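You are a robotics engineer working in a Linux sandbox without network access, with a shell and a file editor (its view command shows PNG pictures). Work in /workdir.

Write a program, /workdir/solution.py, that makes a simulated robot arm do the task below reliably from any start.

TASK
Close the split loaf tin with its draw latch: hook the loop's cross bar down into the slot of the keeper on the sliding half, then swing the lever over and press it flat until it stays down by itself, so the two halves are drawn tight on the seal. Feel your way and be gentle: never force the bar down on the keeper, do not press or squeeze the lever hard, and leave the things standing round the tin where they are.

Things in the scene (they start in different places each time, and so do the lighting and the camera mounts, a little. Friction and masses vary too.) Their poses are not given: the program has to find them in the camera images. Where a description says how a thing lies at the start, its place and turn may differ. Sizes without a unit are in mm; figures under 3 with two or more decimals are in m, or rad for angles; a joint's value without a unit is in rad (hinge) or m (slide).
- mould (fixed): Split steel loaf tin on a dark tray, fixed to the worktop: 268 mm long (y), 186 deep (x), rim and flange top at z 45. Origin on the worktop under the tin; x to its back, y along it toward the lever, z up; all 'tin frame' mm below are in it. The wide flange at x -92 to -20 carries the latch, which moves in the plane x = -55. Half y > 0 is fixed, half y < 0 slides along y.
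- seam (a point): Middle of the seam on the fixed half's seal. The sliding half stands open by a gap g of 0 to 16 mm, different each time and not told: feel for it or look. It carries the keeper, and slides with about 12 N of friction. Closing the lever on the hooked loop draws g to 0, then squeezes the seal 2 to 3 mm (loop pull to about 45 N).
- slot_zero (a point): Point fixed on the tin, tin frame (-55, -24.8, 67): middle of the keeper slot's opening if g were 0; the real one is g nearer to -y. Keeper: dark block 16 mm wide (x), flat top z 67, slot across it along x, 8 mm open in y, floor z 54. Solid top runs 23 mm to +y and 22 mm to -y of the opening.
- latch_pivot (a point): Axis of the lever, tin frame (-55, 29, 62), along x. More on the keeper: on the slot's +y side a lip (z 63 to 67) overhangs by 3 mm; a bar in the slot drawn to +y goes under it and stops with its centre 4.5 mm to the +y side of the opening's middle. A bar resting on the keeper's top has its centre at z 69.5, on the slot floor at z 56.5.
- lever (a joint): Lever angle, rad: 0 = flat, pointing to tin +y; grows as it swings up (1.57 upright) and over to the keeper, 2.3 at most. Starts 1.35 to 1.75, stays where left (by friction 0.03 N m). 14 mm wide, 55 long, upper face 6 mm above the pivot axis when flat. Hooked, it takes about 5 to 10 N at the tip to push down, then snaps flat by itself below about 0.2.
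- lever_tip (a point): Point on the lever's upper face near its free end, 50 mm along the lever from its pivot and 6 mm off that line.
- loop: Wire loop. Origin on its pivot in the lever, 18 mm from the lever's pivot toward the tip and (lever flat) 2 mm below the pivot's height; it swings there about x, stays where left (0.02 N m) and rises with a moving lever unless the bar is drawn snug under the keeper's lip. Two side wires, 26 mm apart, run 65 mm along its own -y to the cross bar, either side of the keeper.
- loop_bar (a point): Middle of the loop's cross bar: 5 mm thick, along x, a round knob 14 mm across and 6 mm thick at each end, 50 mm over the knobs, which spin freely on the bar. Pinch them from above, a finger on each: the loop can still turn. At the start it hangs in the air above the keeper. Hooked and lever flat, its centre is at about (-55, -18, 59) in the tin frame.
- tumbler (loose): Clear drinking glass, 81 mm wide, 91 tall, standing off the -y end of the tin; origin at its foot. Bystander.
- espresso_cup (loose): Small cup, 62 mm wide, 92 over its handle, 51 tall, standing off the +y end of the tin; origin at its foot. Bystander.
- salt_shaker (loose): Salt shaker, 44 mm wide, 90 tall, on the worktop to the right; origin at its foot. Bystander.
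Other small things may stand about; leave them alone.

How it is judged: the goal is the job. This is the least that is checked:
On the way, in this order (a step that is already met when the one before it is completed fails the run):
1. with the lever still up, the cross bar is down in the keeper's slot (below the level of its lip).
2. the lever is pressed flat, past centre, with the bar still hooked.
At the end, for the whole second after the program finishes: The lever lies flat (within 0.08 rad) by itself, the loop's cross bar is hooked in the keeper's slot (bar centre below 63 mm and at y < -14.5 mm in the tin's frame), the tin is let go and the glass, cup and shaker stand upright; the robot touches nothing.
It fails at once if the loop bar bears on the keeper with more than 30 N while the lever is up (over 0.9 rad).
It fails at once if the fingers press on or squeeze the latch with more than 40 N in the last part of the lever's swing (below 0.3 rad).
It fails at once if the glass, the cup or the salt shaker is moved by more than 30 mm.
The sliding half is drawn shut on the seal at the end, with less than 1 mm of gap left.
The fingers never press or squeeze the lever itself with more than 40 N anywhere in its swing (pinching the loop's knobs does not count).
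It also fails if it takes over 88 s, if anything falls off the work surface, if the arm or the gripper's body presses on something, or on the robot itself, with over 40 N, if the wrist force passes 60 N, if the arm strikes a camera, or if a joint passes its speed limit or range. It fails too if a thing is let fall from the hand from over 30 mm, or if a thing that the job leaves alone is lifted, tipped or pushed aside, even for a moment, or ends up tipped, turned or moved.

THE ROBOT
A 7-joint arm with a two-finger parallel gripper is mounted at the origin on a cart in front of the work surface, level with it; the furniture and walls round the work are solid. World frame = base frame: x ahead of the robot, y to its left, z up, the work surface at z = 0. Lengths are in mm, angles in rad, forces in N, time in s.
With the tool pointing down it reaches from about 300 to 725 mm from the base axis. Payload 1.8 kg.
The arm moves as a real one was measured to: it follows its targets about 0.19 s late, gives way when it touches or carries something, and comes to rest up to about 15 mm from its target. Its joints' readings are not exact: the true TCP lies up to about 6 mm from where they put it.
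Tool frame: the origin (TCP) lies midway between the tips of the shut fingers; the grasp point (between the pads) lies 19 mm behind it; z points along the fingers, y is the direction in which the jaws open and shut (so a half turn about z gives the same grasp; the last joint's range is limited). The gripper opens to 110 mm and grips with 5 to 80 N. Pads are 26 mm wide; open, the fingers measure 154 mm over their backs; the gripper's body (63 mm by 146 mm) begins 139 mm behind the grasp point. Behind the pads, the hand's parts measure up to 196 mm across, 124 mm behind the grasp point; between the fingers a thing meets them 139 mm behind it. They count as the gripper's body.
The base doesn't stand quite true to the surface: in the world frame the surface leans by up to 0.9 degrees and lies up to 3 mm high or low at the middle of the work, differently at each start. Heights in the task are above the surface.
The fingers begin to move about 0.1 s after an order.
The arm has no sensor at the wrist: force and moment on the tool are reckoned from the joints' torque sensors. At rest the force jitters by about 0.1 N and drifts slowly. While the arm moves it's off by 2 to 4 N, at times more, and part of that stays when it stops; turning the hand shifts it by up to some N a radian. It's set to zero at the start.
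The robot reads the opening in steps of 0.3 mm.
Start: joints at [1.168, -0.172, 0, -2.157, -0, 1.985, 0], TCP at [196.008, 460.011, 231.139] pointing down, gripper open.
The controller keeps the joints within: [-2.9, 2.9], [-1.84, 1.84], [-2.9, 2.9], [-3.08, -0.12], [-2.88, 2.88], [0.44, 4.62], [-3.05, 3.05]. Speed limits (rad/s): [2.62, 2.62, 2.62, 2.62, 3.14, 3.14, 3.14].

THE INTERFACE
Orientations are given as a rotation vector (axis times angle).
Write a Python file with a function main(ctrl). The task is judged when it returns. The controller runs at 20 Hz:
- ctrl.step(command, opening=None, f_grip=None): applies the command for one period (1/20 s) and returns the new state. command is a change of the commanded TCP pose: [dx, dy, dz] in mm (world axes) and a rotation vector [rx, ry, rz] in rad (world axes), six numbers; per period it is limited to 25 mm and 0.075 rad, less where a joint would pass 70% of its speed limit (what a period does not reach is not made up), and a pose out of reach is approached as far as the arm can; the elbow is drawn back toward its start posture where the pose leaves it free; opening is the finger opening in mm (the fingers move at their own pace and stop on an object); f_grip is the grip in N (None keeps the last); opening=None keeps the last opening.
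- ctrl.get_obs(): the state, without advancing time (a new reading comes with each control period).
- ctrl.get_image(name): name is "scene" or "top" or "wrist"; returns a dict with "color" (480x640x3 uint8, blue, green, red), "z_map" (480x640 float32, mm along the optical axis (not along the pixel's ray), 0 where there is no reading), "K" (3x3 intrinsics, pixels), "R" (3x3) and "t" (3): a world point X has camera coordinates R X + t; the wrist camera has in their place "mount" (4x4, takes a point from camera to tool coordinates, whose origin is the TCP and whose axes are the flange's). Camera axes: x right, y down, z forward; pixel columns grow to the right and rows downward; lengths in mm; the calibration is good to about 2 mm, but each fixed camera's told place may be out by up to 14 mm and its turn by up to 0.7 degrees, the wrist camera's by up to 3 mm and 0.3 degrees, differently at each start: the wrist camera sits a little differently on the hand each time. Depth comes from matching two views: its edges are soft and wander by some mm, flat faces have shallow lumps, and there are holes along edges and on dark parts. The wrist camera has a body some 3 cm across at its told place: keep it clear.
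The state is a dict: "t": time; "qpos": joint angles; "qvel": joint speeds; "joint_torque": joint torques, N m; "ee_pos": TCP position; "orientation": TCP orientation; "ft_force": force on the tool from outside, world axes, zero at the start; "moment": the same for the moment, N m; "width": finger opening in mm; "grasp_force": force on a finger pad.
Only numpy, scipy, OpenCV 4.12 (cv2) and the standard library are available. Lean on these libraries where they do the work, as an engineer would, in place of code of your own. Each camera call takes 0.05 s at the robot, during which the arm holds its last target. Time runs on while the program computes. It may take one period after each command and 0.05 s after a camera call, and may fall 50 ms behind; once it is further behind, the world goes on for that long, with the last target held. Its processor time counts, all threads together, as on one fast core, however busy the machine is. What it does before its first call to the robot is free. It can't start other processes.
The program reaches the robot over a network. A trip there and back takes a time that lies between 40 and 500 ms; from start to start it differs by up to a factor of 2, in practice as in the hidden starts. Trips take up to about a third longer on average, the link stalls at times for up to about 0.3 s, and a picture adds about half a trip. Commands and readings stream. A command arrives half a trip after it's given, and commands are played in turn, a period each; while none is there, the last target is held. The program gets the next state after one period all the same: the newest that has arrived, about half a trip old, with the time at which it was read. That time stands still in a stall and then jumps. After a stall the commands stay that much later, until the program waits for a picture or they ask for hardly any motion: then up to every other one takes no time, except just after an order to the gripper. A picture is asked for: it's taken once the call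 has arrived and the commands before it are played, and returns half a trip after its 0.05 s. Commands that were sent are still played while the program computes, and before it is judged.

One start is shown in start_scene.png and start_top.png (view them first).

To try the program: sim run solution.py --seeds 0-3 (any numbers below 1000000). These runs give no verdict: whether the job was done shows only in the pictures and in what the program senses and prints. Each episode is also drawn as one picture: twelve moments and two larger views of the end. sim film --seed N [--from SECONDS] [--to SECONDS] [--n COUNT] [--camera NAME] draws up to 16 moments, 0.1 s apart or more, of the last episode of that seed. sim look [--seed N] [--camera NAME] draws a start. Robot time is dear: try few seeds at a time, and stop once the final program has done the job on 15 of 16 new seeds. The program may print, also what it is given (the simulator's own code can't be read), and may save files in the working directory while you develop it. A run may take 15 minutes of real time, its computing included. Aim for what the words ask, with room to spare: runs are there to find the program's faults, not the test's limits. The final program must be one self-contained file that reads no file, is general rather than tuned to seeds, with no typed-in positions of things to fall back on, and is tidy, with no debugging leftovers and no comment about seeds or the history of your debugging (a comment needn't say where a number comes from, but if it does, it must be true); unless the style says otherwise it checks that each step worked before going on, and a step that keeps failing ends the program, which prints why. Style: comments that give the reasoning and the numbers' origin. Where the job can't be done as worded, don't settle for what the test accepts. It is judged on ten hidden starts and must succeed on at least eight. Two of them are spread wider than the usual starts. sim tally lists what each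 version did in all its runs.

View /workdir/start_scene.png

View /workdir/start_top.png

```bash
cd /workdir; ls -la; sim --help; sim run --help; sim look --help; sim film --help; nproc; python3 -c "import matplotlib; print(matplotlib.__version__)"
```

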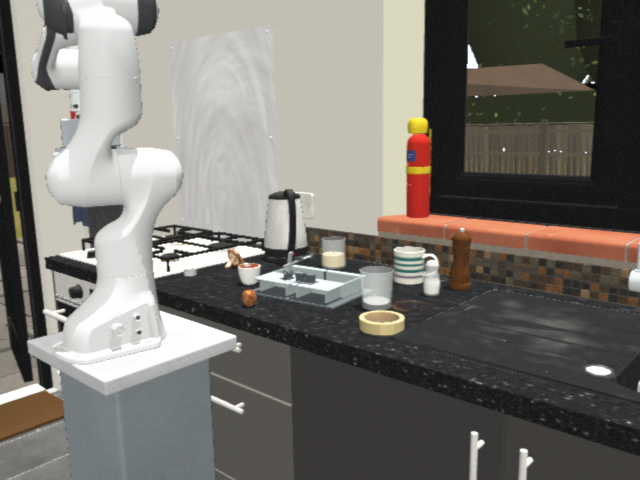

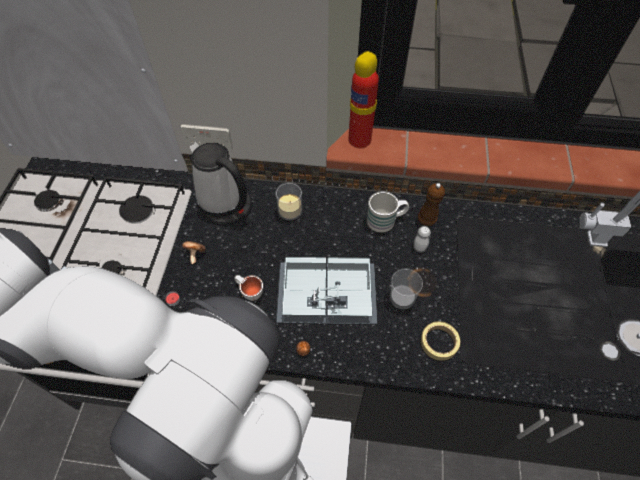

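```text
total 964
drwxr-xr-x  3 agent agent   4096 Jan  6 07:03 .
drwxr-xr-x 23 root  root    4096 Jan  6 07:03 ..
drwxr-xr-x  2 agent agent   4096 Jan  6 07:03 pics
-rw-r--r--  1 agent agent 440076 Jan  1  1970 start_scene.png
-rw-r--r--  1 agent agent 532377 Jan  1  1970 start_top.png
usage: sim [-h] {run,look,film,tally} ...

positional arguments:
  {run,look,film,tally}

options:
  -h, --help            show this help message and exit
usage: sim run [-h] [--seeds SEEDS] [--film] program

positional arguments:
  program

options:
  -h, --help     show this help message and exit
  --seeds SEEDS
  --film
usage: sim look [-h] [--seed SEED] [--camera CAMERA]

options:
  -h, --help       show this help message and exit
  --seed SEED
  --camera CAMERA
usage: sim film [-h] [--seed SEED] [--from START] [--to STOP] [--n N]
                [--camera CAMERA]

options:
  -h, --help       show this help message and exit
  --seed SEED
  --from START
  --to STOP
  --n N
  --camera CAMERA
4
Traceback (most recent call last):
  File "<string>", line 1, in <module>
    import matplotlib; print(matplotlib.__version__)
    ^^^^^^^^^^^^^^^^^
ModuleNotFoundError: No module named 'matplotlib'
```

```bash
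cd /workdir; mkdir -p dev; cat > dev/grab.py <<'E'
import numpy as np, pickle, time
def main(ctrl):
    o=ctrl.get_obs(); print(o)
    d={}
    for n in ("top","scene","wrist"):
        d[n]=ctrl.get_image(n); print(n,{k:v for k,v in d[n].items() if k not in("color","z_map")}, ctrl.get_obs()['t'])
    d['obs']=o
    tag=int(abs(d['top']['t'][0]*1000))%100000
    pickle.dump(d,open(f"/workdir/dev/g_{tag}.pkl","wb")); print(tag)
E
sim run dev/grab.py --seeds 0-3; ls pics dev; sim look --seed 0 --camera wrist
```

```text
seed 0: ran (2.02 s)
  peaks (forces smoothed over 0.04 s; joint_speed as a share of its limit): {'wrist_N': 0.07, 'joint_speed': 0.0}
  printed:
    {'t': 0.0, 'qpos': array([ 1.16797293e+00, -1.72936856e-01, -9.53478115e-04, -2.15615084e+00,
           -1.22296354e-07,  1.98554551e+00,  1.69185270e-05]), 'qvel': array([-8.32771385e-04, -1.98233121e-04, -7.27657592e-04, -1.62914658e-04,
            3.73023748e-04,  1.17671723e-03,  6.06834973e-05]), 'joint_torque': array([-1.66692684e-02, -2.67989739e+01, -9.72408006e-02,  2.48573202e+01,
            7.35109673e-01,  2.54786812e+00, -3.40657007e-02]), 'ee_pos': array([196.65193018, 460.33131917, 232.05457165]), 'orientation': array([-2.62058129, -1.73009271, -0.00291301]), 'ft_force': array([0., 0., 0.]), 'moment': array([-0.00156379, -0.00101152, -0.00235219]), 'grasp_force': 0.0, 'width': 110.376}
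    top {'K': array([[491.47854326,   0.        , 317.28892291],
           [  0.        , 491.47854326, 244.22556874],
           [  0.        ,   0.        ,   1.        ]]), 'R': array([[ 0.18204995, -0.98326861, -0.00637642],
           [-0.8344832 , -0.15106617, -0.52992151],
           [ 0.52009192,  0.1017932 , -0.84802272]]), 't': array([ -99.95550137,  540.11431853, 1096.33730405])} 0.175
    scene {'K': array([[598.23974927,   0.        , 312.88452807],
           [  0.        , 598.23974927, 246.608901  ],
           [  0.        ,   0.        ,   1.        ]]), 'R': array([[ 0.67370413, -0.7376778 , -0.04420644],
           [-0.17348859, -0.09972875, -0.97977339],
           [ 0.71834842,  0.66774669, -0.19516635]]), 't': array([-390.76173972,  195.77437968, 1275.54458114])} 0.4167
    wrist {'K': array([[463.22513856,   0.        , 318.88058323],
           [  0.        , 463.22513856, 240.19206769],
           [  0.        ,   0.        ,   1.        ]]), 'mount': array([[-4.89178576e-04, -9.70421906e-01, -2.41414757e-01,
             8.02148245e+01],
           [ 9.99999880e-01, -4.81856571e-04, -8.93663073e-05,
            -1.13306385e+01],
           [-2.96042650e-05, -2.41414772e-01,  9.70422025e-01,
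            -2.21573560e+02],
           [ 0.00000000e+00,  0.00000000e+00,  0.00000000e+00,
             1.00000000e+00]])} 0.6417
    99955
seed 1: ran (2.49 s)
  peaks (forces smoothed over 0.04 s; joint_speed as a share of its limit): {'wrist_N': 0.06, 'joint_speed': 0.0}
  printed:
    {'t': 0.0, 'qpos': array([ 1.16799011e+00, -1.72910448e-01, -9.66395949e-04, -2.15615949e+00,
            2.84074895e-06,  1.98558886e+00, -4.64821842e-06]), 'qvel': array([-0.00077084,  0.00054909,  0.00117141,  0.00070813,  0.0003548 ,
            0.00106236,  0.00023842]), 'joint_torque': array([ -0.22507385, -26.37064039,  -0.33093455,  24.98735342,
             0.7609521 ,   2.60317738,  -0.03503846]), 'ee_pos': array([196.65233405, 460.34064301, 232.04110197]), 'orientation': array([-2.6205526 , -1.73012047, -0.00291963]), 'ft_force': array([0., 0., 0.]), 'moment': array([ 0.00232116, -0.00531071,  0.00157123]), 'grasp_force': 0.0, 'width': 110.376}
    top {'K': array([[491.47854326,   0.        , 317.28892291],
           [  0.        , 491.47854326, 244.22556874],
           [  0.        ,   0.        ,   1.        ]]), 'R': array([[ 0.16168663, -0.98663461, -0.02023802],
           [-0.85623425, -0.13006203, -0.49994677],
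           [ 0.49063259,  0.09816319, -0.86581964]]), 't': array([ -83.00556481,  506.33008504, 1108.1383558 ])} 0.275
    scene {'K': array([[598.23974927,   0.        , 312.88452807],
           [  0.        , 598.23974927, 246.608901  ],
           [  0.        ,   0.        ,   1.        ]]), 'R': array([[ 0.6798015 , -0.73327617, -0.01326605],
           [-0.16273953, -0.13318471, -0.97763883],
           [ 0.71511242,  0.66675925, -0.20987219]]), 't': array([-393.78508601,  187.53526758, 1247.89839908])} 0.6583
    wrist {'K': array([[463.22513856,   0.        , 318.88058323],
           [  0.        , 463.22513856, 240.19206769],
           [  0.        ,   0.        ,   1.        ]]), 'mount': array([[-4.89178576e-04, -9.70421906e-01, -2.41414757e-01,
             8.02147431e+01],
           [ 9.99999880e-01, -4.81856571e-04, -8.93663073e-05,
            -1.13298154e+01],
           [-2.96042650e-05, -2.41414772e-01,  9.70422025e-01,
            -2.21573119e+02],
           [ 0.00000000e+00,  0.00000000e+00,  0.00000000e+00,
             1.00000000e+00]])} 1.0333
    83005
seed 2: ran (2.38 s)
  peaks (forces smoothed over 0.04 s; joint_speed as a share of its limit): {'wrist_N': 0.05, 'joint_speed': 0.0}
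  printed:
    {'t': 0.0, 'qpos': array([ 1.16799686e+00, -1.72930334e-01, -9.64337419e-04, -2.15615212e+00,
           -8.74094347e-06,  1.98558002e+00,  2.64600823e-06]), 'qvel': array([ 4.89164763e-04,  2.09274061e-04,  2.29776810e-04, -1.06832854e-03,
            5.02020931e-05,  6.01023786e-04,  3.14531453e-04]), 'joint_torque': array([  0.03517695, -26.88449235,  -0.07436285,  24.83679955,
             0.7478773 ,   2.54110079,  -0.07586642]), 'ee_pos': array([196.65215811, 460.34297087, 232.05376064]), 'orientation': array([-2.6205464 , -1.73012793, -0.0029532 ]), 'ft_force': array([0., 0., 0.]), 'moment': array([ 0.00058458,  0.00304978, -0.00166102]), 'grasp_force': 0.0, 'width': 110.376}
    top {'K': array([[491.47854326,   0.        , 317.28892291],
           [  0.        , 491.47854326, 244.22556874],
           [  0.        ,   0.        ,   1.        ]]), 'R': array([[ 0.16556561, -0.98579583, -0.0281889 ],
           [-0.84036689, -0.12606666, -0.52715338],
           [ 0.51611193,  0.1109675 , -0.84930248]]), 't': array([ -92.91195483,  530.66836516, 1129.6733154 ])} 0.2833
    scene {'K': array([[598.23974927,   0.        , 312.88452807],
           [  0.        , 598.23974927, 246.608901  ],
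           [  0.        ,   0.        ,   1.        ]]), 'R': array([[ 0.68021129, -0.73298432, -0.00682526],
           [-0.14674518, -0.12704538, -0.98098182],
           [ 0.71817718,  0.66827648, -0.19397962]]), 't': array([-387.70823789,  173.51641132, 1276.43620797])} 0.6333
    wrist {'K': array([[463.22513856,   0.        , 318.88058323],
           [  0.        , 463.22513856, 240.19206769],
           [  0.        ,   0.        ,   1.        ]]), 'mount': array([[-4.89178576e-04, -9.70421906e-01, -2.41414757e-01,
             8.02156647e+01],
           [ 9.99999880e-01, -4.81856571e-04, -8.93663073e-05,
            -1.13288435e+01],
           [-2.96042650e-05, -2.41414772e-01,  9.70422025e-01,
            -2.21572629e+02],
           [ 0.00000000e+00,  0.00000000e+00,  0.00000000e+00,
             1.00000000e+00]])} 0.975
    92911
seed 3: ran (2.07 s)
  peaks (forces smoothed over 0.04 s; joint_speed as a share of its limit): {'wrist_N': 0.06, 'joint_speed': 0.0}
  printed:
    {'t': 0.0, 'qpos': array([ 1.16797314e+00, -1.72932535e-01, -1.02282534e-03, -2.15615475e+00,
            1.75210554e-05,  1.98556594e+00,  6.09075186e-06]), 'qvel': array([ 0.00034166, -0.00010849, -0.00047991, -0.00107832, -0.00025404,
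           -0.00088026,  0.00011903]), 'joint_torque': array([  0.44824103, -26.84300121,   0.3855639 ,  24.80512341,
             0.77058073,   2.56533006,  -0.02786934]), 'ee_pos': array([196.67954531, 460.32496516, 232.05236507]), 'orientation': array([-2.62061189, -1.72999178, -0.00290475]), 'ft_force': array([0., 0., 0.]), 'moment': array([-0.00154483, -0.0021476 , -0.00328405]), 'grasp_force': 0.0, 'width': 110.376}
    top {'K': array([[491.47854326,   0.        , 317.28892291],
           [  0.        , 491.47854326, 244.22556874],
           [  0.        ,   0.        ,   1.        ]]), 'R': array([[ 0.19580046, -0.98064309, -0.00114056],
           [-0.83351231, -0.16581056, -0.52703328],
           [ 0.51664243,  0.10414404, -0.84984388]]), 't': array([-114.27751019,  517.66489263, 1115.35060727])} 0.1833
    scene {'K': array([[598.23974927,   0.        , 312.88452807],
           [  0.        , 598.23974927, 246.608901  ],
           [  0.        ,   0.        ,   1.        ]]), 'R': array([[ 0.69322427, -0.71982426,  0.03596033],
           [-0.11292709, -0.1577619 , -0.9809988 ],
           [ 0.71181991,  0.67599128, -0.19065204]]), 't': array([-375.75136039,  159.3001755 , 1262.96223702])} 0.4167
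    wrist {'K': array([[463.22513856,   0.        , 318.88058323],
           [  0.        , 463.22513856, 240.19206769],
           [  0.        ,   0.        ,   1.        ]]), 'mount': array([[-4.89178576e-04, -9.70421906e-01, -2.41414757e-01,
             8.02148995e+01],
           [ 9.99999880e-01, -4.81856571e-04, -8.93663073e-05,
            -1.13301230e+01],
           [-2.96042650e-05, -2.41414772e-01,  9.70422025e-01,
            -2.21573289e+02],
           [ 0.00000000e+00,  0.00000000e+00,  0.00000000e+00,
             1.00000000e+00]])} 0.7083
    14277
4 run
dev:
g_14277.pkl
g_83005.pkl
g_92911.pkl
g_99955.pkl
grab.py

pics:
picture: /workdir/pics/look_1.png
```

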